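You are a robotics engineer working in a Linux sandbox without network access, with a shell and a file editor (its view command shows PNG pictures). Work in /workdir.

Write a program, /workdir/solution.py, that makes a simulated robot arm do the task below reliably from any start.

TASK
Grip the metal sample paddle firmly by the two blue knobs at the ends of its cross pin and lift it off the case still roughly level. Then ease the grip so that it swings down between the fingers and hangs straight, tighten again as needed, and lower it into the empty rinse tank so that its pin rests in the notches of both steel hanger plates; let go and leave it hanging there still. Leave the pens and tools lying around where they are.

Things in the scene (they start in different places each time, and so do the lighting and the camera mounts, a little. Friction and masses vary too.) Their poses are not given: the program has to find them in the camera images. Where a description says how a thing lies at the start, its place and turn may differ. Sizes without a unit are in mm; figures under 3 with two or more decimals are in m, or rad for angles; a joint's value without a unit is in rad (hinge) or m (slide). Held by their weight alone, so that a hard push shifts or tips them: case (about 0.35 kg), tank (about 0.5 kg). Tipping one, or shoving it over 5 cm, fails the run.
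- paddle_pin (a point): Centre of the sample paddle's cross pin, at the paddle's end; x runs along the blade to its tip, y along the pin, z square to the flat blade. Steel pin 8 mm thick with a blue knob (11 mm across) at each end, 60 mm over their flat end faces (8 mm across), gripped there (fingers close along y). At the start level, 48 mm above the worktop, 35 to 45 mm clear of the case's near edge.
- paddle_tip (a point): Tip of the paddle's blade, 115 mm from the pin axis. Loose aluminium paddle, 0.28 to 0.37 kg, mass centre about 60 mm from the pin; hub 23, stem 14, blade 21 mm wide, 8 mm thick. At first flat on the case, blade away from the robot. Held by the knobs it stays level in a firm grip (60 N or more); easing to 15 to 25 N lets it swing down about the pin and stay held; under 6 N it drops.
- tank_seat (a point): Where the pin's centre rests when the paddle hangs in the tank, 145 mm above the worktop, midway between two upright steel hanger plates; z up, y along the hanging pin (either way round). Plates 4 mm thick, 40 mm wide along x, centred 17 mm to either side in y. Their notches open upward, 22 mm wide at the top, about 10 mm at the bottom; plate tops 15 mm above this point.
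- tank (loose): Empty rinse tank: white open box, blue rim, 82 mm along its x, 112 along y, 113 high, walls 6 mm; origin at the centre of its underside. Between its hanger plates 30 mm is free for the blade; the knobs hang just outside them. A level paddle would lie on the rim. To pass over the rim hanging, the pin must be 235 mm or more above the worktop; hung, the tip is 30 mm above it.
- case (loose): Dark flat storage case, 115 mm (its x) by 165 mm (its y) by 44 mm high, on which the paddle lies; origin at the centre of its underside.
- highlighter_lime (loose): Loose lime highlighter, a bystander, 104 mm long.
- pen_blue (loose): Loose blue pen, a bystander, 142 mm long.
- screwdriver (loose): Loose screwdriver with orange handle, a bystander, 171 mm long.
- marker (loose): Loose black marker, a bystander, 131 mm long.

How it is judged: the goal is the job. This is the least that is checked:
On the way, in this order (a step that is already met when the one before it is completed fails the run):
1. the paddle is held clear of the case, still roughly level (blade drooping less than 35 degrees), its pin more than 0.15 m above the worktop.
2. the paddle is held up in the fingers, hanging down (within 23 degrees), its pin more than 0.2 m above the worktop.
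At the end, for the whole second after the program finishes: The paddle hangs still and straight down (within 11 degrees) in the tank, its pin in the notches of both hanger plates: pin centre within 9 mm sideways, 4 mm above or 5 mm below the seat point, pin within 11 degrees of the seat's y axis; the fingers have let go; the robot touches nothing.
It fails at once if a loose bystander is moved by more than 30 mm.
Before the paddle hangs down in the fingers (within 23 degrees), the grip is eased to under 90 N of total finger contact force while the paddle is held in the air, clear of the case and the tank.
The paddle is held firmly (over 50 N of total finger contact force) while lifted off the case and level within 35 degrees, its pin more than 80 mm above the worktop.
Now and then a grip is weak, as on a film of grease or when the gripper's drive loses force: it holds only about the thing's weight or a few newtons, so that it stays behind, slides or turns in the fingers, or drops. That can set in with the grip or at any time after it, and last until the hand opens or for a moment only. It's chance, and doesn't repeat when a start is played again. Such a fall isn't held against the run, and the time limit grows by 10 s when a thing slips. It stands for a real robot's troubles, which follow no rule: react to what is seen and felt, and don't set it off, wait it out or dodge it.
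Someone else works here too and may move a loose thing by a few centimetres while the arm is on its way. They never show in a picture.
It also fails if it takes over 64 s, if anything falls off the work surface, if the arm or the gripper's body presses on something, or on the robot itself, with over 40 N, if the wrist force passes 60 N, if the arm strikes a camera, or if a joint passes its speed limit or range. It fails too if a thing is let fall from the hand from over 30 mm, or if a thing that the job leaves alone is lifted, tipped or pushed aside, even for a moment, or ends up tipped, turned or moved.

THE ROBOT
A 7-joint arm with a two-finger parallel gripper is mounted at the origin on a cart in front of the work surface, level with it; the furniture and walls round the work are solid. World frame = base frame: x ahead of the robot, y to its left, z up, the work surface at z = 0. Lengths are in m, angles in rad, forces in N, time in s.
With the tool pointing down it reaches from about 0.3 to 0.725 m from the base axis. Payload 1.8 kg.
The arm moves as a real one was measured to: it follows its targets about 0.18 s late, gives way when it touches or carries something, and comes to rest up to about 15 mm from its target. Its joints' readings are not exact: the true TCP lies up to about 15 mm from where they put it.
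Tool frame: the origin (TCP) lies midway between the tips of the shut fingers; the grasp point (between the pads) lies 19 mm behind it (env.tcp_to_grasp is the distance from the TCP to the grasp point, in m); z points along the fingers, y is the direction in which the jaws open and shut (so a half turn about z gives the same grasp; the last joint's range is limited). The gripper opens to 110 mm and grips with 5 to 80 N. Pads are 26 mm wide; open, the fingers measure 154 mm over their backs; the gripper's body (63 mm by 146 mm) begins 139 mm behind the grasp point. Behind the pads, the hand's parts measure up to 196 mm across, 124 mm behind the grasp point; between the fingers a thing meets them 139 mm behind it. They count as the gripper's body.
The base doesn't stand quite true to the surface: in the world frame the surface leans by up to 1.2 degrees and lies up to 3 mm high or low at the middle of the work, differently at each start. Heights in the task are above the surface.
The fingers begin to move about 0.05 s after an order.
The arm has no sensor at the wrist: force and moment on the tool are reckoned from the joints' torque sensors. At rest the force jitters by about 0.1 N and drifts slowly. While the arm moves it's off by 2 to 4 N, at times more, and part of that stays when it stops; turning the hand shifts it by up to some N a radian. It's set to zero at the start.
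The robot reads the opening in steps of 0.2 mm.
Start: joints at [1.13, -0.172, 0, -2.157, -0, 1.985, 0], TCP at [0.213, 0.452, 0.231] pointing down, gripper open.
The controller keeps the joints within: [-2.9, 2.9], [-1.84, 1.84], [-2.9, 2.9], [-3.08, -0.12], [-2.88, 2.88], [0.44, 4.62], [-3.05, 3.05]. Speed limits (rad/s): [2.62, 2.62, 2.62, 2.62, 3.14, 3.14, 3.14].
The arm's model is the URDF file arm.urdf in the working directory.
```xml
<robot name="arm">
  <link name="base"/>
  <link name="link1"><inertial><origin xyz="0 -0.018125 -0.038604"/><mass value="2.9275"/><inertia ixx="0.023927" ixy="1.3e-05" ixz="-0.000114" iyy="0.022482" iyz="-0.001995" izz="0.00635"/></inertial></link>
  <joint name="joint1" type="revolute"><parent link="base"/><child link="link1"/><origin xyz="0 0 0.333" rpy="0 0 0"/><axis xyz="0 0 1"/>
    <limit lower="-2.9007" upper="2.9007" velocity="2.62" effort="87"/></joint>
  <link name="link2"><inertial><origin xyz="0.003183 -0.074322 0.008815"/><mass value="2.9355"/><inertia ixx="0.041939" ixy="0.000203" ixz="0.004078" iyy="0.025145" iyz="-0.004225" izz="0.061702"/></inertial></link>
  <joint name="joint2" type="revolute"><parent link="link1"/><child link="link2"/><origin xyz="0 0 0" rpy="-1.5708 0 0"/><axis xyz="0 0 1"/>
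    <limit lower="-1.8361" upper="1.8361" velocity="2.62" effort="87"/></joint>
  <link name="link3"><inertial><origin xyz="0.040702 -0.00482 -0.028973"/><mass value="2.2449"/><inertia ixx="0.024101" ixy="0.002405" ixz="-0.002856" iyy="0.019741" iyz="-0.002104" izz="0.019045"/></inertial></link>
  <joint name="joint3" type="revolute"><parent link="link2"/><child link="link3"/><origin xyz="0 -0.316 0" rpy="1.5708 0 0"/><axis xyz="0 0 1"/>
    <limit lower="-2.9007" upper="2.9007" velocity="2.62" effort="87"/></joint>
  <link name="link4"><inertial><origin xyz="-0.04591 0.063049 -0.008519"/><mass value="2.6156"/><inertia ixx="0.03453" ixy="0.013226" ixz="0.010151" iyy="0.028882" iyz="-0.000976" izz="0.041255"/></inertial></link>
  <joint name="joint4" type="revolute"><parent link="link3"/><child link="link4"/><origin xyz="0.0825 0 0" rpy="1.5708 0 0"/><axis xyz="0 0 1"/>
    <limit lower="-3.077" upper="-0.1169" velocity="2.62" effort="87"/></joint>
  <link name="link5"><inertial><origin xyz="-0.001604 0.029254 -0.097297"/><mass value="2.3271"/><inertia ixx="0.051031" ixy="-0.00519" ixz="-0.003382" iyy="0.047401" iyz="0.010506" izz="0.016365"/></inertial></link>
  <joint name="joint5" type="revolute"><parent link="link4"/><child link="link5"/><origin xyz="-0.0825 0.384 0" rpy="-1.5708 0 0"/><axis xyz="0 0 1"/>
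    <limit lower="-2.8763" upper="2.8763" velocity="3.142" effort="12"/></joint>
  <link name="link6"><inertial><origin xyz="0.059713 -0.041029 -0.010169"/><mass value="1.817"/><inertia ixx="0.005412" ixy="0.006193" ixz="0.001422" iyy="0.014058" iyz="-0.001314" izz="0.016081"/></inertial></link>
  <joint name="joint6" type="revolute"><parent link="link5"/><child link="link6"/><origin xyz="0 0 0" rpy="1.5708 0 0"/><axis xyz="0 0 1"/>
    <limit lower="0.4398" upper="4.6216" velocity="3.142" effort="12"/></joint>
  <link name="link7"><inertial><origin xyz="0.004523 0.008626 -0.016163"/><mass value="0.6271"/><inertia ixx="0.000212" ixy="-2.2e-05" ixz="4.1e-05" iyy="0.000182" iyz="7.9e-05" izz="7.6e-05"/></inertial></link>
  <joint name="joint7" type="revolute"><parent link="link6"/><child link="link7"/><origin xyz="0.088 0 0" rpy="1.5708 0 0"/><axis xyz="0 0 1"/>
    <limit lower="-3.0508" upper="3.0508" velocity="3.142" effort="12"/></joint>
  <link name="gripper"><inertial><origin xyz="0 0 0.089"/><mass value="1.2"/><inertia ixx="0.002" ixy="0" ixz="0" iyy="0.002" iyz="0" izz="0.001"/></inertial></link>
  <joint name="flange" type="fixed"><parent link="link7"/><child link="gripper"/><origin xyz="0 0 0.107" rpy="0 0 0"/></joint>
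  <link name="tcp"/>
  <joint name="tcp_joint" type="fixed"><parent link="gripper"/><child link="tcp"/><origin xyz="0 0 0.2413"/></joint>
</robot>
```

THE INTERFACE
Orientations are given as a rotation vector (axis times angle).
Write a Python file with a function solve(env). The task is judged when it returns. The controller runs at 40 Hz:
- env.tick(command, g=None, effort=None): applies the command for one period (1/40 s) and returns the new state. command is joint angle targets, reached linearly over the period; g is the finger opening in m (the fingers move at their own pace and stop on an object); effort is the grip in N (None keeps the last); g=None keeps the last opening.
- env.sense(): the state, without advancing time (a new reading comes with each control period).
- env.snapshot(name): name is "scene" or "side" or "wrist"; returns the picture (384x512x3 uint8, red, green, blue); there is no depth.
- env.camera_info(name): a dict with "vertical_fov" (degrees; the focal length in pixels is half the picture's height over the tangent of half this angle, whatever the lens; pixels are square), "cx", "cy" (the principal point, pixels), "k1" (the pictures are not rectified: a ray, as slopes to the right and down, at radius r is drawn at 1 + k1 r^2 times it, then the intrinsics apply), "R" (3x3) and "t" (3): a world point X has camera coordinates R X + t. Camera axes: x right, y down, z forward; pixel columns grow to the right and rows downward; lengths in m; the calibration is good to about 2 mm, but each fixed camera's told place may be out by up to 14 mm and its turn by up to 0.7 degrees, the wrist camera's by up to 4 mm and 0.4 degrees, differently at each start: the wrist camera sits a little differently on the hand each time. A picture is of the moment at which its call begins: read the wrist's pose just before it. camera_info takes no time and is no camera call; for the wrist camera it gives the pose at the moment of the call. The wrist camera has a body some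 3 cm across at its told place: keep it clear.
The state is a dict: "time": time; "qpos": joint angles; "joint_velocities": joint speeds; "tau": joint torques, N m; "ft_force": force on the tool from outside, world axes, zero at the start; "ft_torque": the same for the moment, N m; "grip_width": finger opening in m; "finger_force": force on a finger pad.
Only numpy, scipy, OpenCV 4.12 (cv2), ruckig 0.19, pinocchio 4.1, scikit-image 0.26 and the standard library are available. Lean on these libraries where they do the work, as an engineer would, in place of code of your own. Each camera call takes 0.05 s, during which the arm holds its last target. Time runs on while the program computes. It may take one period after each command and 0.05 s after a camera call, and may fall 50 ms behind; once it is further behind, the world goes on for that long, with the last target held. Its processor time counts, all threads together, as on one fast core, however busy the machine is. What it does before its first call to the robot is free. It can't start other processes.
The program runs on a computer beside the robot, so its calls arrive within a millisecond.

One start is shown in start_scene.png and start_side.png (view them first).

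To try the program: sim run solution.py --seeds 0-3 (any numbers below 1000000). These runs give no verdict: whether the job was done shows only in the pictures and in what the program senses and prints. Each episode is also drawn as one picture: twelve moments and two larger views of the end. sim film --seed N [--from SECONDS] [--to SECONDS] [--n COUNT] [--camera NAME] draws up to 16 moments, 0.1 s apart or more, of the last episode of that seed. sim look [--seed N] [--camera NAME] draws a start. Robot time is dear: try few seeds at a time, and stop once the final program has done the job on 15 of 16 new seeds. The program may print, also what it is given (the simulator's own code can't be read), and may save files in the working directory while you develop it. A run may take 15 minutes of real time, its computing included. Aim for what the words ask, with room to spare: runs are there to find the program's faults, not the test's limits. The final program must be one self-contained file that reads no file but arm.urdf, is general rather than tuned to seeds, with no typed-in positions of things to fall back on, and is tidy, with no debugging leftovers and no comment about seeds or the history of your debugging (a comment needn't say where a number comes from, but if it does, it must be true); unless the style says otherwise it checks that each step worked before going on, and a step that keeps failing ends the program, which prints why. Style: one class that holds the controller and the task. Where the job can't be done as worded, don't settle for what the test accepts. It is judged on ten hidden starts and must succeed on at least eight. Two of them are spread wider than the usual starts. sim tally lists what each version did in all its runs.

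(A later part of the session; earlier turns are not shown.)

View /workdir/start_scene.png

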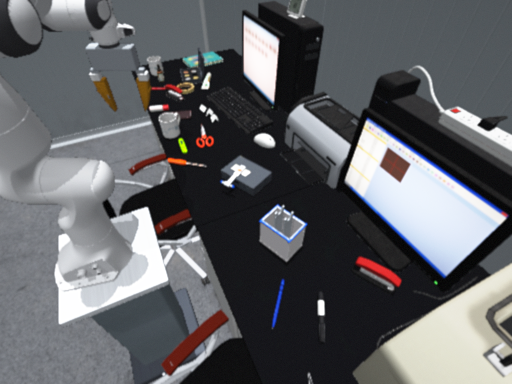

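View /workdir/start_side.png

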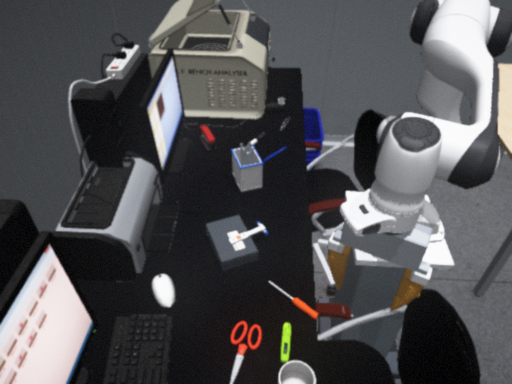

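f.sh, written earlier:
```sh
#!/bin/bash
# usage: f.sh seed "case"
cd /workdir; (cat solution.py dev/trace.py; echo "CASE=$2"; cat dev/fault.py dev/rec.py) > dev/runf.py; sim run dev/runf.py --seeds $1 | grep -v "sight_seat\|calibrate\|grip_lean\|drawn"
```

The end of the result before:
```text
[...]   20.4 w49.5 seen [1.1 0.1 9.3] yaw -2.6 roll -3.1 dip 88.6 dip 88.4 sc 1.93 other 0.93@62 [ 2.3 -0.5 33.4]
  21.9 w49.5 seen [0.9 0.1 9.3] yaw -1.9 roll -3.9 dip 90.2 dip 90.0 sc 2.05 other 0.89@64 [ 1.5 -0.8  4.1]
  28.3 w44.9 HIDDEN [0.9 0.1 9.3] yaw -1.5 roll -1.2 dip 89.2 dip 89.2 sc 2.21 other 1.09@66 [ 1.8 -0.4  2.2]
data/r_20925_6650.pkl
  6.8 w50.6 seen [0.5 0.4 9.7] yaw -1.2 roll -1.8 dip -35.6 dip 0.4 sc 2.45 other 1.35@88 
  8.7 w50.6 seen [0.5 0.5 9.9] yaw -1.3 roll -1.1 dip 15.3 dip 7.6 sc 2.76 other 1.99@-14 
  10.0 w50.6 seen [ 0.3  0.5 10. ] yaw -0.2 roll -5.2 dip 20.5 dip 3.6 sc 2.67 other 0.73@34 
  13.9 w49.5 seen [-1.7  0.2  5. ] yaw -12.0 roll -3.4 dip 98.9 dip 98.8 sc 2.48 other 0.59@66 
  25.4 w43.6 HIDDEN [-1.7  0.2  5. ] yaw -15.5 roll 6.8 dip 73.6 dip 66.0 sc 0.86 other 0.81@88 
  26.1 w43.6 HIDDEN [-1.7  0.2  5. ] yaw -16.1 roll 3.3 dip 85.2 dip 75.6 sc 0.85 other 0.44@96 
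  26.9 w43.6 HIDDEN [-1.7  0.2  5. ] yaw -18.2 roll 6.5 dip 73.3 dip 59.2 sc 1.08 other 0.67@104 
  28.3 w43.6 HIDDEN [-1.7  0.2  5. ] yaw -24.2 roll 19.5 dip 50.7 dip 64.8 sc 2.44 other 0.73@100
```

```bash
cd /workdir && cat -n solution.py
```

```bash
cd /workdir && ls dev; cat dev/f.sh; cat dev/trace.py; cat dev/rec.py; cat dev/ed.py; sim tally | tail -40
```

```text
     1	"""Pick a sample paddle up by its knobs, let it swing down, and hang it in the rinse tank.
     2	
     3	Everything is measured with the wrist camera, close to where it is needed, so that the errors of
     4	the joint readings and of the camera mount cancel. Poses are pinocchio SE3s. The hand's frame has
     5	its origin at the grasp point, z up (against the fingers) and x towards the camera; the paddle's is
     6	that of its pin, x along the blade; the tank's has its origin at the centre of the rim.
     7	
     8	The soft pads twist like a spring under the level paddle's weight, enough for the blade to droop by
     9	some 45 degrees in the firmest grip. So the hand grips leaning forward and leans back as it lifts.
    10	"""
    11	import itertools
    12	from collections import Counter
    13	from contextlib import suppress
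    14	
    15	import cv2
    16	import numpy as np
    17	import pinocchio as pin
    18	from ruckig import InputParameter, Ruckig, Synchronization, Trajectory
    19	from scipy.ndimage import map_coordinates
    20	from scipy.optimize import least_squares
    21	from scipy.spatial.transform import Rotation
    22	
    23	DT = 1 / 40
    24	UP = np.array([0.0, 0.0, 1.0])
    25	
    26	# Approximate impedance (in the joints and at the flange) and friction of the arm's own controller.
    27	JOINT_STIFFNESS = np.diag([30.0, 24, 38, 20, 26, 20, 8])
    28	JOINT_DAMPING = np.diag([4.0, 6, 5, 5, 3, 2, 1])
    29	FLANGE_STIFFNESS = np.diag([380.0] * 3 + [17.0] * 3)
    30	FLANGE_DAMPING = np.diag([39.0] * 3 + [2.2] * 3)
    31	JOINT_FRICTION = np.array([0.68, 0.72, 0.34, 0.8, 0.34, 0.3, 0.42])
    32	
    33	# Paddle, tank and fingers (m).
    34	PIN_LENGTH, KNOB_SPACING, KNOB_GAP = 0.060, 0.0531, 0.0458
    35	BLADE_START, BLADE_END, HALF_THICKNESS = 0.055, 0.115, 0.004
    36	HALF_STEM, HALF_BLADE, DISC_AT = 0.007, 0.0105, 0.085
    37	RIM_HALF, RIM_HEIGHT, SEAT_HEIGHT, NOTCH_DEPTH = np.array([0.041, 0.056]), 0.113, 0.145, 0.015
    38	HALF_FINGERTIP = 0.0135
    39	PADDLE_WEIGHT = 3.2
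    40	
    41	# Finger openings (m), grips (N), and how fast the grip is eased and tightened (N/s).
    42	WIDE, OPEN, NARROW = 0.110, 0.082, 0.069
    43	SHUT, KNOBS_SHOWING = 0.044, 0.049      # the latter keeps yielding pads from swallowing the knobs
    44	FIRM, CARRY, EASED = 74.0, 55.0, 16.0
    45	EASE_RATE, TIGHTEN_RATE = 30.0, 200.0
    46	
    47	GRIP_DEPTH = 0.007                      # of the pin behind the grasp point, in case it slides
    48	WIND_UP = np.radians(53)                # the lean back that takes up the pads' twist
    49	MAX_DROOP = 30                          # degrees
    50	MAX_HAND_TURN = np.radians(12)          # against the tank: further, and the fingers meet the plates
    51	LEVEL_HEIGHT = 0.185                    # of the pin, where the level lift ends
    52	SWING_HEIGHT = 0.245                    # where the paddle swings down
    53	CARRY_HEIGHT = 0.295                    # where the hanging tip clears the hanger plates
    54	REACH_AHEAD = 0.76                      # the hand and its camera stay this side of the furniture
    55	HAND_OUTLINE = np.array([(0.09, 0, 0.19), (0.05, 0, 0.38), (-0.05, 0, 0.38), (0.032, 0, 0.124),
    56	                         *itertools.product((-0.032, 0.032), (-0.098, 0.098), (0.124,))])
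    57	VIEWPOINTS = [(0.44, 0.0), (0.52, 0.0), (0.36, -0.16), (0.36, 0.16), (0.54, 0.2), (0.54, -0.2)]
    58	VIEW_HEIGHT = 0.38
    59	TRIES = 3                               # of any one step
    60	
    61	
    62	class PaddleHanger:
    63	    """Servo, perception and task."""
    64	
    65	    def __init__(self, env):
    66	        self.env = env
    67	        self.model = pin.buildModelFromUrdf("arm.urdf")
    68	        self.data = self.model.createData()
    69	        self.tcp = self.model.getFrameId("tcp")
    70	        self.flange = self.model.getFrameId("gripper")
    71	        self.tcp_to_hand = pin.SE3(np.diag([1.0, -1, -1]), -env.tcp_to_grasp * UP)
    72	        cv2.setNumThreads(1)
    73	
    74	        self.state = env.sense()
    75	        self.joints = np.array(self.state["qpos"])
    76	        self.target = self.coordinates(self.hand_at(self.joints))
    77	        self.recent = [(self.joints, np.zeros(7))] * 4
    78	        self.integral = np.zeros(7)
    79	        self.force = np.zeros(3)
    80	        self.opening = OPEN
    81	        self.effort = self.wanted_effort = EASED
    82	        self.holding = False
    83	        self.firm_force = 0.0   # what the fingers felt when they had closed
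    84	        self.regripped = False
    85	
    86	        self.camera_shift = np.zeros(3)
    87	        self.calibrated = False
    88	        self.paddle = self.tank = None
    89	        self.rest = None        # where the paddle lay on the case
    90	        self.grasp = None       # the paddle's pose in the hand
    91	        self.hang = np.pi / 2   # the dip at which it hangs in the hand
    92	        self.lifted = False     # the level lift has been done
    93	        self.step = "search"
    94	
    95	    # ------------------------------------------------------------------ servo
    96	
    97	    @staticmethod
    98	    def pose(position, yaw=0.0, pitch=0.0, roll=0.0):
    99	        """A positive pitch dips the x axis."""
   100	        return pin.SE3(pin.rpy.rpyToMatrix(roll, pitch, yaw), np.array(position, float))
   101	
   102	    @staticmethod
   103	    def coordinates(pose):
   104	        """Position, yaw, pitch and roll."""
   105	        return np.r_[pose.translation, pin.rpy.matrixToRpy(pose.rotation)[::-1]]
   106	
   107	    @staticmethod
   108	    def heading(pose):
   109	        """Yaw of a pose, from its y axis, so that it holds for a hanging paddle too."""
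   110	        return np.arctan2(-pose.rotation[0, 1], pose.rotation[1, 1])
   111	
   112	    def hand_at(self, joints):
   113	        pin.framesForwardKinematics(self.model, self.data, np.asarray(joints))
   114	        return self.data.oMf[self.tcp] * self.tcp_to_hand
   115	
   116	    def jacobian(self, joints, frame):
   117	        return pin.computeFrameJacobian(self.model, self.data, joints, frame, pin.LOCAL_WORLD_ALIGNED)
   118	
   119	    def inverse_kinematics(self, hand, joints, steps=2):
   120	        """The joints next to the given ones that put the hand there, with the elbow upright."""
   121	        goal = hand * self.tcp_to_hand.inverse()
   122	        for _ in range(steps):
   123	            tcp = self.hand_at(joints) * self.tcp_to_hand.inverse()
   124	            error = np.r_[goal.translation - tcp.translation, pin.log3(goal.rotation @ tcp.rotation.T)]
   125	            jac = self.jacobian(joints, self.tcp)
   126	            jac[:, 2] = 0
   127	            step = jac.T @ np.linalg.solve(jac @ jac.T + 1e-4 * np.eye(6), error)
   128	            joints = joints + step / max(1.0, abs(step).max() / 0.2)
   129	        return np.clip(joints, self.model.lowerPositionLimit + 0.06, self.model.upperPositionLimit - 0.06)
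   130	
   131	    def wrist_target(self, hand):
   132	        """The hand's coordinates, with the yaw unwrapped into the last joint's range."""
   133	        target = self.coordinates(hand)
   134	        bearing = np.arctan2(target[1], target[0])
   135	        target[3] = bearing + np.clip((target[3] - bearing + np.pi) % (2 * np.pi) - np.pi, -2.95, 2.95)
   136	        return target
   137	
   138	    def reachable(self, hand):
   139	        """Whether the arm takes this pose with room to spare, clear of the furniture and the tank."""
   140	        target = self.wrist_target(hand)
   141	        hand = self.pose(target[:3], *target[3:])
   142	        outline = HAND_OUTLINE @ hand.rotation.T + hand.translation
   143	        over_tank = abs((outline - self.tank.translation) @ self.tank.rotation) < [0.06, 0.075, 0.06]
   144	        if outline[:, 0].max() > REACH_AHEAD or over_tank.all(axis=1).any():
   145	            return False
   146	        bearing = np.arctan2(target[1], target[0])
   147	        joints = self.inverse_kinematics(hand, np.array([bearing, 0, 0, -2.2, 0, 2.2, bearing - target[3]]), 12)
   148	        reached = np.linalg.norm(pin.log6(hand.actInv(self.hand_at(joints))).vector) < 0.002
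   149	        elbow_free, wrist_bent = -2.84 < joints[3] < -0.8, joints[5] < 2.68 and abs(joints[4]) < 1.1
   150	        return reached and elbow_free and wrist_bent
   151	
   152	    def tick(self, stiff=True):
   153	        """One period towards self.target, making up for the arm's lag, friction and load."""
   154	        joints = self.inverse_kinematics(self.pose(self.target[:3], *self.target[3:]), self.joints)
   155	        speed = np.clip((joints - self.joints) / DT, -1.7, 1.7)
   156	        joints = self.joints + speed * DT
   157	        acceleration = np.clip((speed - self.recent[-1][1]) / DT, -4, 4)
   158	        self.joints = joints
   159	        self.recent = self.recent[1:] + [(joints, speed)]
   160	        error = self.recent[0][0] - self.state["qpos"]
   161	        speed_error = self.recent[1][1] - self.state["joint_velocities"]
   162	        if stiff:
   163	            self.integral = np.clip(self.integral + 3 * DT * np.clip(error, -0.004, 0.004), -0.02, 0.02)
   164	
   165	        jac = self.jacobian(joints, self.flange)
   166	        mass = np.triu(pin.crba(self.model, self.data, joints))
   167	        torque = ((JOINT_DAMPING + jac.T @ FLANGE_DAMPING @ jac) @ (speed + 0.5 * speed_error)
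   168	                  + (mass + np.triu(mass, 1).T) @ acceleration
   169	                  + JOINT_FRICTION * np.clip(speed / 0.01 + error / 0.0015, -1, 1)
   170	                  + jac[2] * PADDLE_WEIGHT * self.holding)
   171	        lead = np.linalg.solve(JOINT_STIFFNESS + jac.T @ FLANGE_STIFFNESS @ jac, torque)
   172	        command = np.clip(joints + error + self.integral + lead,
   173	                          self.model.lowerPositionLimit + 0.02, self.model.upperPositionLimit - 0.02)
   174	        self.effort += np.clip(self.wanted_effort - self.effort, -EASE_RATE * DT, TIGHTEN_RATE * DT)
   175	        self.state = self.env.tick(command, self.opening, self.effort)
   176	        self.force += 0.4 * (self.state["ft_force"] - self.force)
   177	
   178	    def grip_trouble(self):
   179	        """What the fingers feel to be wrong with their hold, if anything."""
   180	        force = self.state["finger_force"]
   181	        if self.holding and force < 3 and self.state["grip_width"] < self.opening + 0.002:
   182	            self.holding = False
   183	            return "the paddle slipped out of the fingers"
   184	        if self.holding and self.wanted_effort == FIRM and force < 0.6 * self.firm_force:
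   185	            return "the grip lost its force"
   186	        return None
   187	
   188	    def wait(self, seconds, stiff=True):
   189	        for _ in range(round(seconds / DT)):
   190	            self.tick(stiff)
   191	            if trouble := self.grip_trouble():
   192	                raise RuntimeError(trouble)
   193	
   194	    def move(self, hand, speed=0.35, accel=0.8, touch=None, settle=0.3, stiff=True):
   195	        """Move in a straight line. With `touch`, stop at that upward force and return True."""
   196	        order = InputParameter(6)
   197	        order.current_position = list(self.target)
   198	        order.target_position = list(self.wrist_target(hand))
   199	        order.max_velocity = [speed] * 3 + [1.2, 0.7, 0.7]
   200	        order.max_acceleration = [accel] * 3 + [3.0, 1.6, 1.6]
   201	        order.max_jerk = [6 * accel] * 3 + [15.0, 9.0, 9.0]
   202	        order.synchronization = Synchronization.Phase
   203	        path = Trajectory(6)
   204	        Ruckig(6).calculate(order, path)
   205	        before, time, pace, trouble = self.force.copy(), 0.0, 1.0, None
   206	        while time < path.duration + settle and pace > 0:
   207	            time += pace * DT
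   208	            self.target = np.array(path.at_time(min(time, path.duration))[0])
   209	            self.tick(stiff)
   210	            push = self.force - before
   211	            if touch is not None and push[2] > touch:
   212	                self.give_way()
   213	                return True
   214	            if np.linalg.norm(push) > 25:
   215	                self.give_way()
   216	                raise RuntimeError("the hand ran into something")
   217	            if trouble := self.grip_trouble() or trouble:
   218	                pace -= 0.125
   219	        if trouble:
   220	            raise RuntimeError(trouble)
   221	        return False
   222	
   223	    def give_way(self):
   224	        """Take the place where the hand has been stopped as its target."""
   225	        self.target[:3] = self.hand_at(self.state["qpos"]).translation
   226	        self.joints = self.inverse_kinematics(self.pose(self.target[:3], *self.target[3:]), self.joints)
   227	        self.recent = [(self.joints, np.zeros(7))] * 4
   228	
   229	    def rise(self, distance, **how):
   230	        return self.move(self.pose(self.target[:3] + distance * UP, *self.target[3:]), **how)
   231	
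   232	    def set_fingers(self, opening, seconds, stiff=True):
   233	        for self.opening in np.linspace(self.state["grip_width"], opening, round(seconds / DT) + 1)[1:]:
   234	            self.tick(stiff)
   235	
   236	    # ------------------------------------------------------------------ camera
   237	
   238	    def look(self):
   239	        """Take a wrist picture and note where the hand and the camera were."""
   240	        info = self.env.camera_info("wrist")
   241	        self.state = self.env.sense()
   242	        self.hand = self.hand_at(self.state["qpos"])
   243	        self.image = self.env.snapshot("wrist")
   244	        focal = self.image.shape[0] / 2 / np.tan(np.radians(info["vertical_fov"]) / 2)
   245	        self.intrinsics = np.array([[focal, 0, info["cx"]], [0, focal, info["cy"]], [0, 0, 1]])
   246	        self.distortion = np.array([info["k1"], 0, 0, 0])
   247	        self.view = np.array(info["R"])
   248	        self.eye = -self.view.T @ info["t"] + self.hand.rotation @ self.camera_shift
   249	        red, green, blue = np.moveaxis(self.image.astype(np.float32), 2, 0)
   250	        self.grey = (red + green + blue) / 3
   251	        self.warmth = red - blue
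   252	        self.blue = (blue - red > np.maximum(35, 0.3 * blue)).astype(np.uint8)
   253	
   254	    def project(self, points):
   255	        """Pixels (column, row) of world points; the last axis holds the coordinates."""
   256	        local = (points - self.eye) @ self.view.T
   257	        slopes = local[..., :2] / local[..., 2:]
   258	        slopes *= 1 + self.distortion[0] * np.sum(slopes ** 2, axis=-1, keepdims=True)
   259	        return slopes * self.intrinsics[0, 0] + self.intrinsics[:2, 2]
   260	
   261	    def rays(self, pixels):
   262	        """Sight lines through pixels, each scaled to drop by 1 m."""
< truncated lines 263-522 >
...f stage < 2:
   523	                self.move(hand, settle=0.1 + 0.2 * stage)
   524	            elif self.move(hand, 0.1 if free else 0.035, touch=7.0):
   525	                self.rise(0.0015, settle=0.15)
   526	            self.look()
   527	            paddle = self.find_paddle(self.paddle)
   528	            if paddle is None:
   529	                raise RuntimeError("the paddle is no longer where it was seen")
   530	            self.paddle = paddle
   531	            x, y, z = self.hand.actInv(paddle.translation)
   532	            square = abs(self.hand.rotation[:, 1] @ paddle.rotation[:, 1]) > np.cos(np.radians(12))
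   533	            if stage == 2 and square and abs(x) < 0.004 and abs(y) < 0.002 and -0.017 < z < GRIP_DEPTH + 0.005:
   534	                return
   535	            shift = np.linalg.norm((paddle.translation - aim)[:2])
   536	            if square and shift < (0.03, 0.012 if free else 0.004, 0.006)[stage]:
   537	                stage = min(stage + 1, 2)
   538	            elif stage == 2:
   539	                stage = 1
   540	                self.rise(heights[stage], settle=0)
   541	        raise RuntimeError("the fingers could not be brought round the knobs")
   542	
   543	    def grip(self):
   544	        self.approach()
   545	        if self.rest is None:
   546	            self.rest = self.pose(self.paddle.translation, self.heading(self.paddle))
   547	        self.set_fingers(PIN_LENGTH - 0.004, 0.3)
   548	        self.opening, self.wanted_effort = SHUT, FIRM
   549	        self.wait(0.45)
   550	        if self.state["grip_width"] > PIN_LENGTH + 0.002:
   551	            raise RuntimeError("the fingers did not close on the knobs")
   552	        self.firm_force = self.state["finger_force"]
   553	        if self.firm_force < 0.75 * FIRM and not self.regripped:    # a second time, the lift will tell
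   554	            self.regripped = True
   555	            raise RuntimeError(f"the grip is only {self.firm_force:.0f} N")
   556	        self.grasp = self.hand.actInv(self.paddle)
   557	        self.grasp.translation = self.hand.actInv(self.find_held_pin()[0])
   558	        self.holding = True
   559	
   560	    def lean_back(self, position, lean):
   561	        """The hand at this position, leaning back as far towards `lean` as the arm allows."""
   562	        poses = (self.pose(position, self.target[3], pitch) for pitch in np.arange(lean, 0.3, 0.04))
   563	        return next(filter(self.reachable, poses), self.pose(position, self.target[3]))
   564	
   565	    def height(self, above_worktop):
   566	        """The hand's z that puts the held pin this high above the worktop."""
   567	        return self.tank.translation[2] - RIM_HEIGHT + above_worktop - self.grasp.translation[2]
   568	
   569	    def lift(self):
   570	        """Lift the paddle, leaning back to keep it level; after a fall that followed that, just raise it."""
   571	        start, seated, on_case = self.target[:3].copy(), self.grasp.translation.copy(), self.lies_on_case()
   572	        if self.lifted or not on_case and self.dip(self.paddle) > 20:
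   573	            self.wanted_effort = CARRY
   574	            self.rise(self.height(CARRY_HEIGHT) - start[2], speed=0.2, accel=0.5, settle=0)
   575	            if not self.lifted:
   576	                raise RuntimeError("the paddle has to lie level first")
   577	            return
   578	        top = np.r_[start[:2], self.height(LEVEL_HEIGHT if on_case else CARRY_HEIGHT)]
   579	        if on_case:     # over the middle of the case, a fall is short and far from the desk's edge
   580	            top += self.rest.rotation[:, 0] * np.clip(0.56 - start[0], 0, 0.08)
   581	        lean = max(self.target[4] - WIND_UP, np.radians(-42))
   582	        for position in (start + 0.02 * UP, top):
   583	            self.move(self.lean_back(position, lean), 0.2, 0.6, settle=0.1)
   584	            droop, score = self.find_held_paddle()
   585	            if position is not top and np.linalg.norm(self.grasp.translation - seated) > 0.008:
   586	                raise RuntimeError("the paddle slides in the grip")
   587	        if droop > MAX_DROOP or score < 0.6:
   588	            raise RuntimeError(f"a grip of {self.state['finger_force']:.0f} N does not keep the paddle level")
   589	        self.lifted = True
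   590	        print(f"lifted, drooping by {droop:.0f} degrees")
   591	
   592	    def measure_hang(self):
   593	        """Note how the hanging paddle sits in the hand, as the mean over a swing; give its dip."""
   594	        grasps = []
   595	        for _ in range(6):
   596	            self.find_held_paddle(hanging=True)
   597	            grasps.append(self.grasp)
   598	            self.wait(DT)
   599	        self.grasp = pin.SE3(Rotation.from_matrix([grasp.rotation for grasp in grasps]).mean().as_matrix(),
   600	                             np.median([grasp.translation for grasp in grasps], axis=0))
   601	        self.hang = np.radians(self.dip(self.hand * self.grasp))
   602	        return np.degrees(self.hang)
   603	
   604	    def swing(self):
   605	        """Ease the grip slowly until the paddle hangs, then tighten it again.
   606	
   607	        Friction stops the blade a little short of plumb. Standing the hand upright from its
   608	        backward lean draws it the rest of the way.
   609	        """
   610	        place, yaw = self.target[:3].copy(), self.target[3]
   611	        place[2] = max(place[2], self.height(SWING_HEIGHT))
   612	        self.wanted_effort = EASED
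   613	        self.move(self.lean_back(place, np.radians(-25)), 0.2, 0.6, settle=0)
   614	        self.wait((self.effort - EASED) / EASE_RATE + 0.2)
   615	        self.opening = KNOBS_SHOWING
   616	        place[2] = self.height(CARRY_HEIGHT)
   617	        self.move(self.pose(place, yaw), 0.1, 0.3, settle=0.1)
   618	        self.wanted_effort = CARRY
   619	        self.wait(0.25)
   620	        dip = self.measure_hang()
   621	        stretched = np.linalg.norm(self.tank.translation[:2]) > 0.68
   622	        trim = np.clip(1.8 * (90 - dip), -5, 0 if stretched else 8)
   623	        if abs(dip - 90) > 3 and trim:
   624	            self.move(self.pose(place, yaw, np.radians(trim)))
   625	            dip = self.measure_hang()
   626	        if abs(dip - 90) > 11:
   627	            raise RuntimeError(f"the paddle will not hang straight: it points {dip:.0f} degrees down")
   628	        print(f"swung down to {dip:.0f} degrees")
   629	
   630	    def sight_seat(self):
   631	        """Measure the held pin and the tank in one picture; give the pin's offset from the seat."""
   632	        centre, axis = self.find_held_pin()
   633	        if not self.update_tank():
   634	            raise RuntimeError("the tank is no longer to be seen")
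   635	        paddle = self.hand * self.grasp
   636	        skew = abs(np.cross(axis, paddle.rotation[:, 1])[2])
   637	        if np.linalg.norm(centre - paddle.translation) > 0.005 or skew > 0.05:
   638	            print("the paddle has shifted in the grip")
   639	            self.measure_hang()
   640	        else:
   641	            self.grasp.translation = self.hand.actInv(centre)
   642	        return self.off_seat(self.hand.act(self.grasp.translation))
   643	
   644	    def over_seat(self, height):
   645	        """The hand's pose that puts the pin this high over the seat; the notches take out a little skew."""
   646	        skew = self.heading(self.grasp)
   647	        left = skew - np.clip(skew, -MAX_HAND_TURN, MAX_HAND_TURN)
   648	        return self.seat() * self.pose(height * UP, left, self.hang) * self.grasp.inverse()
   649	
   650	    def lower(self):
   651	        """Lower the blade between the plates in stages, until the pin lies in the notches."""
   652	        heights = [CARRY_HEIGHT - SEAT_HEIGHT, 0.085, 0.028, 0.005]
   653	        stage = 0
   654	        for _ in range(16):
   655	            speed, touch = (0.08, 8.0) if stage else (0.3, None)
   656	            caught = self.move(self.over_seat(heights[stage]), speed, 0.7, touch, settle=0.1 if stage == 3 else 0.3)
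   657	            if stage == 3 and not caught:
   658	                self.move(self.over_seat(-0.006), 0.02, 0.3, 5.0, settle=0.2, stiff=False)
   659	            x, y, z = self.sight_seat()
   660	            turn = abs(np.degrees(self.heading(self.over_seat(z).actInv(self.hand))))
   661	            if stage == 3 and max(abs(x), abs(y)) < 0.005 and z < NOTCH_DEPTH - 0.004:
   662	                return
   663	            if stage > 0 and (abs(y) > 0.008 or caught and z > heights[2] + 0.005):
   664	                print("the blade is not between the plates")
   665	                stage = 0
   666	                self.rise(heights[stage] - z, speed=0.12)
   667	                if abs(self.measure_hang() - 90) > 8:
   668	                    self.swing()
   669	            elif stage == 3 or z < heights[2] - 0.008:
   670	                print("the pin missed the notches")
   671	                stage = 2
   672	                self.rise(heights[stage] - z, speed=0.12, settle=0)
   673	            elif abs(x) < 0.003 and abs(y) < 0.0018 and turn < 2.5:
   674	                stage += 1
   675	        raise RuntimeError("the paddle could not be lowered into the notches")
   676	
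   677	    def release(self):
   678	        self.set_fingers(PIN_LENGTH + 0.002, 0.4, stiff=False)
   679	        self.holding = False
   680	        self.set_fingers(OPEN, 0.15, stiff=False)
   681	        self.wait(0.15, stiff=False)
   682	        if not self.hangs_in_tank():
   683	            raise RuntimeError("the pin does not lie in the notches")
   684	
   685	    def hangs_in_tank(self):
   686	        """Look from above the tank whether the pin lies in the notches."""
   687	        self.move(self.tank * self.pose(0.11 * UP), 0.2)
   688	        self.look()
   689	        self.update_tank()
   690	        return self.find_pin_near(self.seat(), [0.007, 0.006, 0.011]) is not None
   691	
   692	    def watch_it_settle(self):
   693	        """Wait until the blade no longer moves in the pictures."""
   694	        corners = itertools.product((-0.01, 0.015), (-0.012, 0.012), (-BLADE_END, -0.02))
   695	        pixels = self.project(np.array([self.seat().act(np.array(corner)) for corner in corners]))
   696	        left, top, width, height = cv2.boundingRect(pixels.astype(np.float32))
   697	        for _ in range(25):
   698	            frames = [self.env.snapshot("wrist")[top:top + height, left:left + width] for _ in range(8)]
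   699	            frames = [cv2.GaussianBlur(frame.astype(np.float32), (0, 0), 1.2) for frame in frames]
   700	            if np.percentile(np.std(frames, axis=0), 99) < 2.5:
   701	                return
   702	        raise RuntimeError("the paddle does not come to rest")
   703	
   704	    def lay_back(self):
   705	        """Lay the held paddle on the case again: its tip first, then the pin in an arc about the tip."""
   706	        yaw = self.heading(self.rest)
   707	        tip = self.rest.act(np.array([BLADE_END + 0.005, 0, -HALF_THICKNESS]))
   708	
   709	        def hand(dip, above=0.0):
   710	            centre = self.pose(tip, yaw, dip).act(np.array([-BLADE_END, 0, HALF_THICKNESS]))
   711	            return self.pose(centre + above * UP, yaw) * self.pose(-self.grasp.translation)
   712	
   713	        self.wanted_effort = CARRY
   714	        x, y, z = self.rest.actInv(self.target[:3])
   715	        over_case = -0.02 < x < 0.11 and abs(y) < 0.05 and z > -0.02
   716	        if not over_case:
   717	            self.rise(self.height(CARRY_HEIGHT) - self.target[2], speed=0.15, settle=0)
   718	            self.move(self.pose([*tip[:2], self.target[2]], yaw), settle=0)
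   719	        if z > 0.08 or not over_case:
   720	            self.move(self.pose(self.target[:3], yaw), settle=0.1)
   721	            dip = np.radians(np.clip(self.find_held_paddle()[0], 0, 90))
   722	            self.move(hand(dip, 0.008), 0.2, settle=0)
   723	            self.wanted_effort = 25.0
   724	            if dip > np.radians(55):
   725	                self.move(hand(dip, -0.004), 0.03, touch=4.5, settle=0, stiff=False)
   726	            for angle in np.linspace(dip, 0, 2 + int(dip / 0.55))[1:-1]:
   727	                self.move(hand(angle), 0.15, 1.2, touch=15.0, settle=0, stiff=False)
   728	        self.move(hand(0.0), 0.15, 1.0, touch=15.0, settle=0.15, stiff=False)
   729	
   730	    def recover(self):
   731	        """Get back to an empty, open hand above the work, and find the paddle again."""
   732	        if self.holding:
   733	            self.lay_back()
   734	        self.holding, self.opening = False, max(self.opening, NARROW)
   735	        self.effort = self.wanted_effort = EASED
   736	        self.wait(0.3, stiff=False)
   737	        self.rise(0.05, settle=0)
   738	        self.opening = WIDE
   739	        self.wait(0.3)
   740	        self.opening = OPEN
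   741	        self.look()
   742	        self.paddle = self.find_paddle()
   743	        if self.paddle is None or np.linalg.norm(self.paddle.translation - self.target[:3]) > 0.09:
   744	            self.move(self.pose([*self.target[:2], max(self.target[2], 0.24)], self.target[3]), settle=0)
   745	
   746	    def attempt(self, again):
   747	        if again:
   748	            self.step = "recovery"
   749	            self.recover()
   750	        over_tank = self.lifted and np.linalg.norm(self.off_seat(self.target[:3])[:2]) < 0.04
   751	        if not (over_tank and self.hangs_in_tank()):
   752	            if self.paddle is None or self.tank is None:
   753	                self.step = "search"
   754	                self.search([self.target[:2].copy()] if again else [])
   755	            for step in (self.grip, self.lift, self.swing, self.lower, self.release):
   756	                self.step = step.__name__
   757	                step()
   758	        self.watch_it_settle()
   759	
   760	    def run(self):
   761	        failures = Counter()
   762	        while True:
   763	            try:
   764	                self.attempt(again=bool(failures))
   765	                print(f"done at {self.env.sense()['time']:.1f} s: the paddle hangs still in the tank")
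   766	                return
   767	            except RuntimeError as trouble:
   768	                print(f"{self.step} failed at {self.env.sense()['time']:.1f} s: {trouble}")
   769	                failures[self.step] += 1
   770	            if failures[self.step] == TRIES:
   771	                print(f"giving up: the {self.step} step failed {TRIES} times")
   772	                if self.holding and self.step != "recovery":
   773	                    with suppress(RuntimeError):
   774	                        self.recover()
   775	                return
   776	
   777	
   778	def solve(env):
   779	    PaddleHanger(env).run()
```

```text
a1.py
base.py
bp.py
ctl.py
dbg.py
dry.py
e1.py
e2.py
e3.py
e4.py
e5.py
ed.py
f.sh
fault.py
fit.py
head.py
held.py
hue.py
id.py
ik.py
mont.py
off.py
p0.py
p1.py
plant.py
plot.py
rec.py
run.py
runf.py
soft.py
trace.py
trk.py
v0.py
v1.py
v2.py
v3.py
#!/bin/bash
# usage: f.sh seed "case"
cd /workdir; (cat solution.py dev/trace.py; echo "CASE=$2"; cat dev/fault.py dev/rec.py) > dev/runf.py; sim run dev/runf.py --seeds $1 | grep -v "calibrate\|grip_lean\|drawn"

# ---- development tracing ----
import sys as _sys
np.set_printoptions(precision=1,suppress=True,linewidth=200)
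def _show(T):
    if T is None: return 'None'
    y=T.rotation[:,1]; return '%s y%.1f r%.1f d%.1f'%(T.translation*1e3,np.degrees(np.arctan2(-y[0],y[1])),np.degrees(np.arcsin(y[2])),PaddleHanger.dip(T))
def _wrap(n,f):
    o=getattr(PaddleHanger,n)
    def w(s,*a,**k):
        s.env.tag=n; s.env.phase=n if n in('grip','lift','swing','lower','lay_back','search','release') else getattr(s.env,'phase','')
        r=o(s,*a,**k); m=f(s,r)
        if m and VERB: print(' %.1f'%s.state['time'],n,m)
        return r
    w.__name__=n; setattr(PaddleHanger,n,w)
VERB=1
_wrap('calibrate_camera',lambda s,r:f'{r} {s.camera_shift*1e3}')
_wrap('search',lambda s,r:f'{_show(s.paddle)} T {_show(s.tank)}')
_wrap('grip_lean',lambda s,r:'%.0f'%np.degrees(r))
_wrap('approach',lambda s,r:f'{_show(s.paddle)} in hand {_show(s.hand.actInv(s.paddle))}')
_wrap('grip',lambda s,r:_show(s.grasp))
_wrap('lift',lambda s,r:_show(s.grasp)+' lean %.0f'%np.degrees(s.target[4]))
_wrap('measure_hang',lambda s,r:_show(s.grasp)+' e%.0f'%s.effort)
_wrap('sight_seat',lambda s,r:f'{r*1e3} g {s.grasp.translation*1e3} T {_show(s.tank)[:30]} F {s.force}')
_wrap('hangs_in_tank',lambda s,r:f'{r} '+str([s.off_seat(c)*1e3 for c,a in s.find_pins() if np.linalg.norm(s.off_seat(c))<.05]))
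_wrap('find_held_paddle',lambda s,r:('droop %.1f score %.2f lean %.0f'%(*r,np.degrees(s.target[4]))) if s.env.phase in('lift','lay_back') else None)
for _n in ('swing','lower','lay_back','release'): _wrap(_n,lambda s,r:None)
_g=PaddleHanger.grip
def _grip(s):
    try: _g(s)
    except RuntimeError:
        print('   w/ff',*['%.1f/%.0f'%(l['grip_width']*1e3,l['finger_force']) for l in s.env.log[-20:]]); raise
_grip.__name__='grip'; PaddleHanger.grip=_grip

# ---- development recorder ----
import pickle as _pk, time as _tm, traceback as _tb
class _Rec:
    def __init__(s,env): s.e=env; s.log=[]; s.shots=[]; s.tag=''; s.tcp_to_grasp=env.tcp_to_grasp
    def tick(s,c,g=None,effort=None):
        if 'FAULT' in globals(): effort=FAULT(s,g,effort)
        if getattr(s,'drop',0): s.drop=0; g=.066
        st=s.e.tick(c,g,effort)
        if getattr(s,'fake',0): st=dict(st,finger_force=st['finger_force']*s.fake)
        pass; s.log.append(dict(st,cmd=np.array(c),g=g,eff=effort)); return st
    def note(s,**k): s.log[-1].update(k)
    def sense(s): return s.e.sense()
    def camera_info(s,n): return s.e.camera_info(n)
    def snapshot(s,n):
        st=s.e.sense(); c=s.e.camera_info(n); im=s.e.snapshot(n); s.shots.append(dict(tag='%s %.1f'%(s.tag,st['time']),name=n,c=c,st=st,im=im)); return im
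_solve=solve
def solve(env):
    r=_Rec(env); fn='data/r_%d_%d.pkl'%(_tm.time()%1e5,int(env.camera_info('scene')['t'][0]*1e7)%10000)
    try: _solve(r)
    except Exception: print(_tb.format_exc())
    for k in r.shots: k['im']=cv2.imencode('.png',k['im'],[cv2.IMWRITE_PNG_COMPRESSION,1])[1]
    print('saved',fn); _pk.dump((r.log,r.shots[:170]),open(fn,'wb'))
s=open('/workdir/solution.py').read()
def rep(a,b,n=1):
    global s
    assert s.count(a)==n,(s.count(a),a)
    s=s.replace(a,b)
def cut(a,b,new):
    global s
    i=s.index(a);j=s.index(b,i);s=s[:i]+new+s[j:]
def save(): open('/workdir/solution.py','w').write(s)
versions 1-6: 7 runs
version 7, dev/run.py: 1 runs, on seeds 4; peak wrist force 2 N, highest fall 0 mm, largest shift of a thing to be left alone 0 mm
version 8, dev/run.py: 1 runs, on seeds 4; peak wrist force 2 N, highest fall 0 mm, largest shift of a thing to be left alone 0 mm
version 9, dev/run.py: 4 runs, on seeds 4-7; peak wrist force 7 N, highest fall 0 mm, largest shift of a thing to be left alone 0 mm
version 10, dev/runf.py: 1 runs, on seeds 8; peak wrist force 9 N, highest fall 6 mm, largest shift of a thing to be left alone 5 mm
version 11, dev/runf.py: 1 runs, on seeds 9; peak wrist force 13 N, highest fall 0 mm, largest shift of a thing to be left alone 0 mm
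version 12, dev/runf.py: 1 runs, on seeds 10; peak wrist force 12 N, highest fall 157 mm, largest shift of a thing to be left alone 11 mm
version 13, dev/runf.py: 1 runs, on seeds 8; peak wrist force 4 N, highest fall 0 mm, largest shift of a thing to be left alone 0 mm
version 14, dev/runf.py: 1 runs, on seeds 10; peak wrist force 10 N, highest fall 118 mm, largest shift of a thing to be left alone 11 mm
version 15, dev/runf.py: 1 runs, on seeds 11; peak wrist force 2 N, highest fall 0 mm, largest shift of a thing to be left alone 0 mm
version 16, dev/run.py: 6 runs, on seeds 11-16; peak wrist force 12 N, highest fall 0 mm, largest shift of a thing to be left alone 0 mm
version 17, dev/run.py: 19 runs, on seeds 12,17-34; peak wrist force 14 N, highest fall 0 mm, largest shift of a thing to be left alone 1 mm
version 18, dev/run.py: 8 runs, on seeds 40-47; peak wrist force 12 N, highest fall 0 mm, largest shift of a thing to be left alone 0 mm
The program as it stands hasn't run.
```

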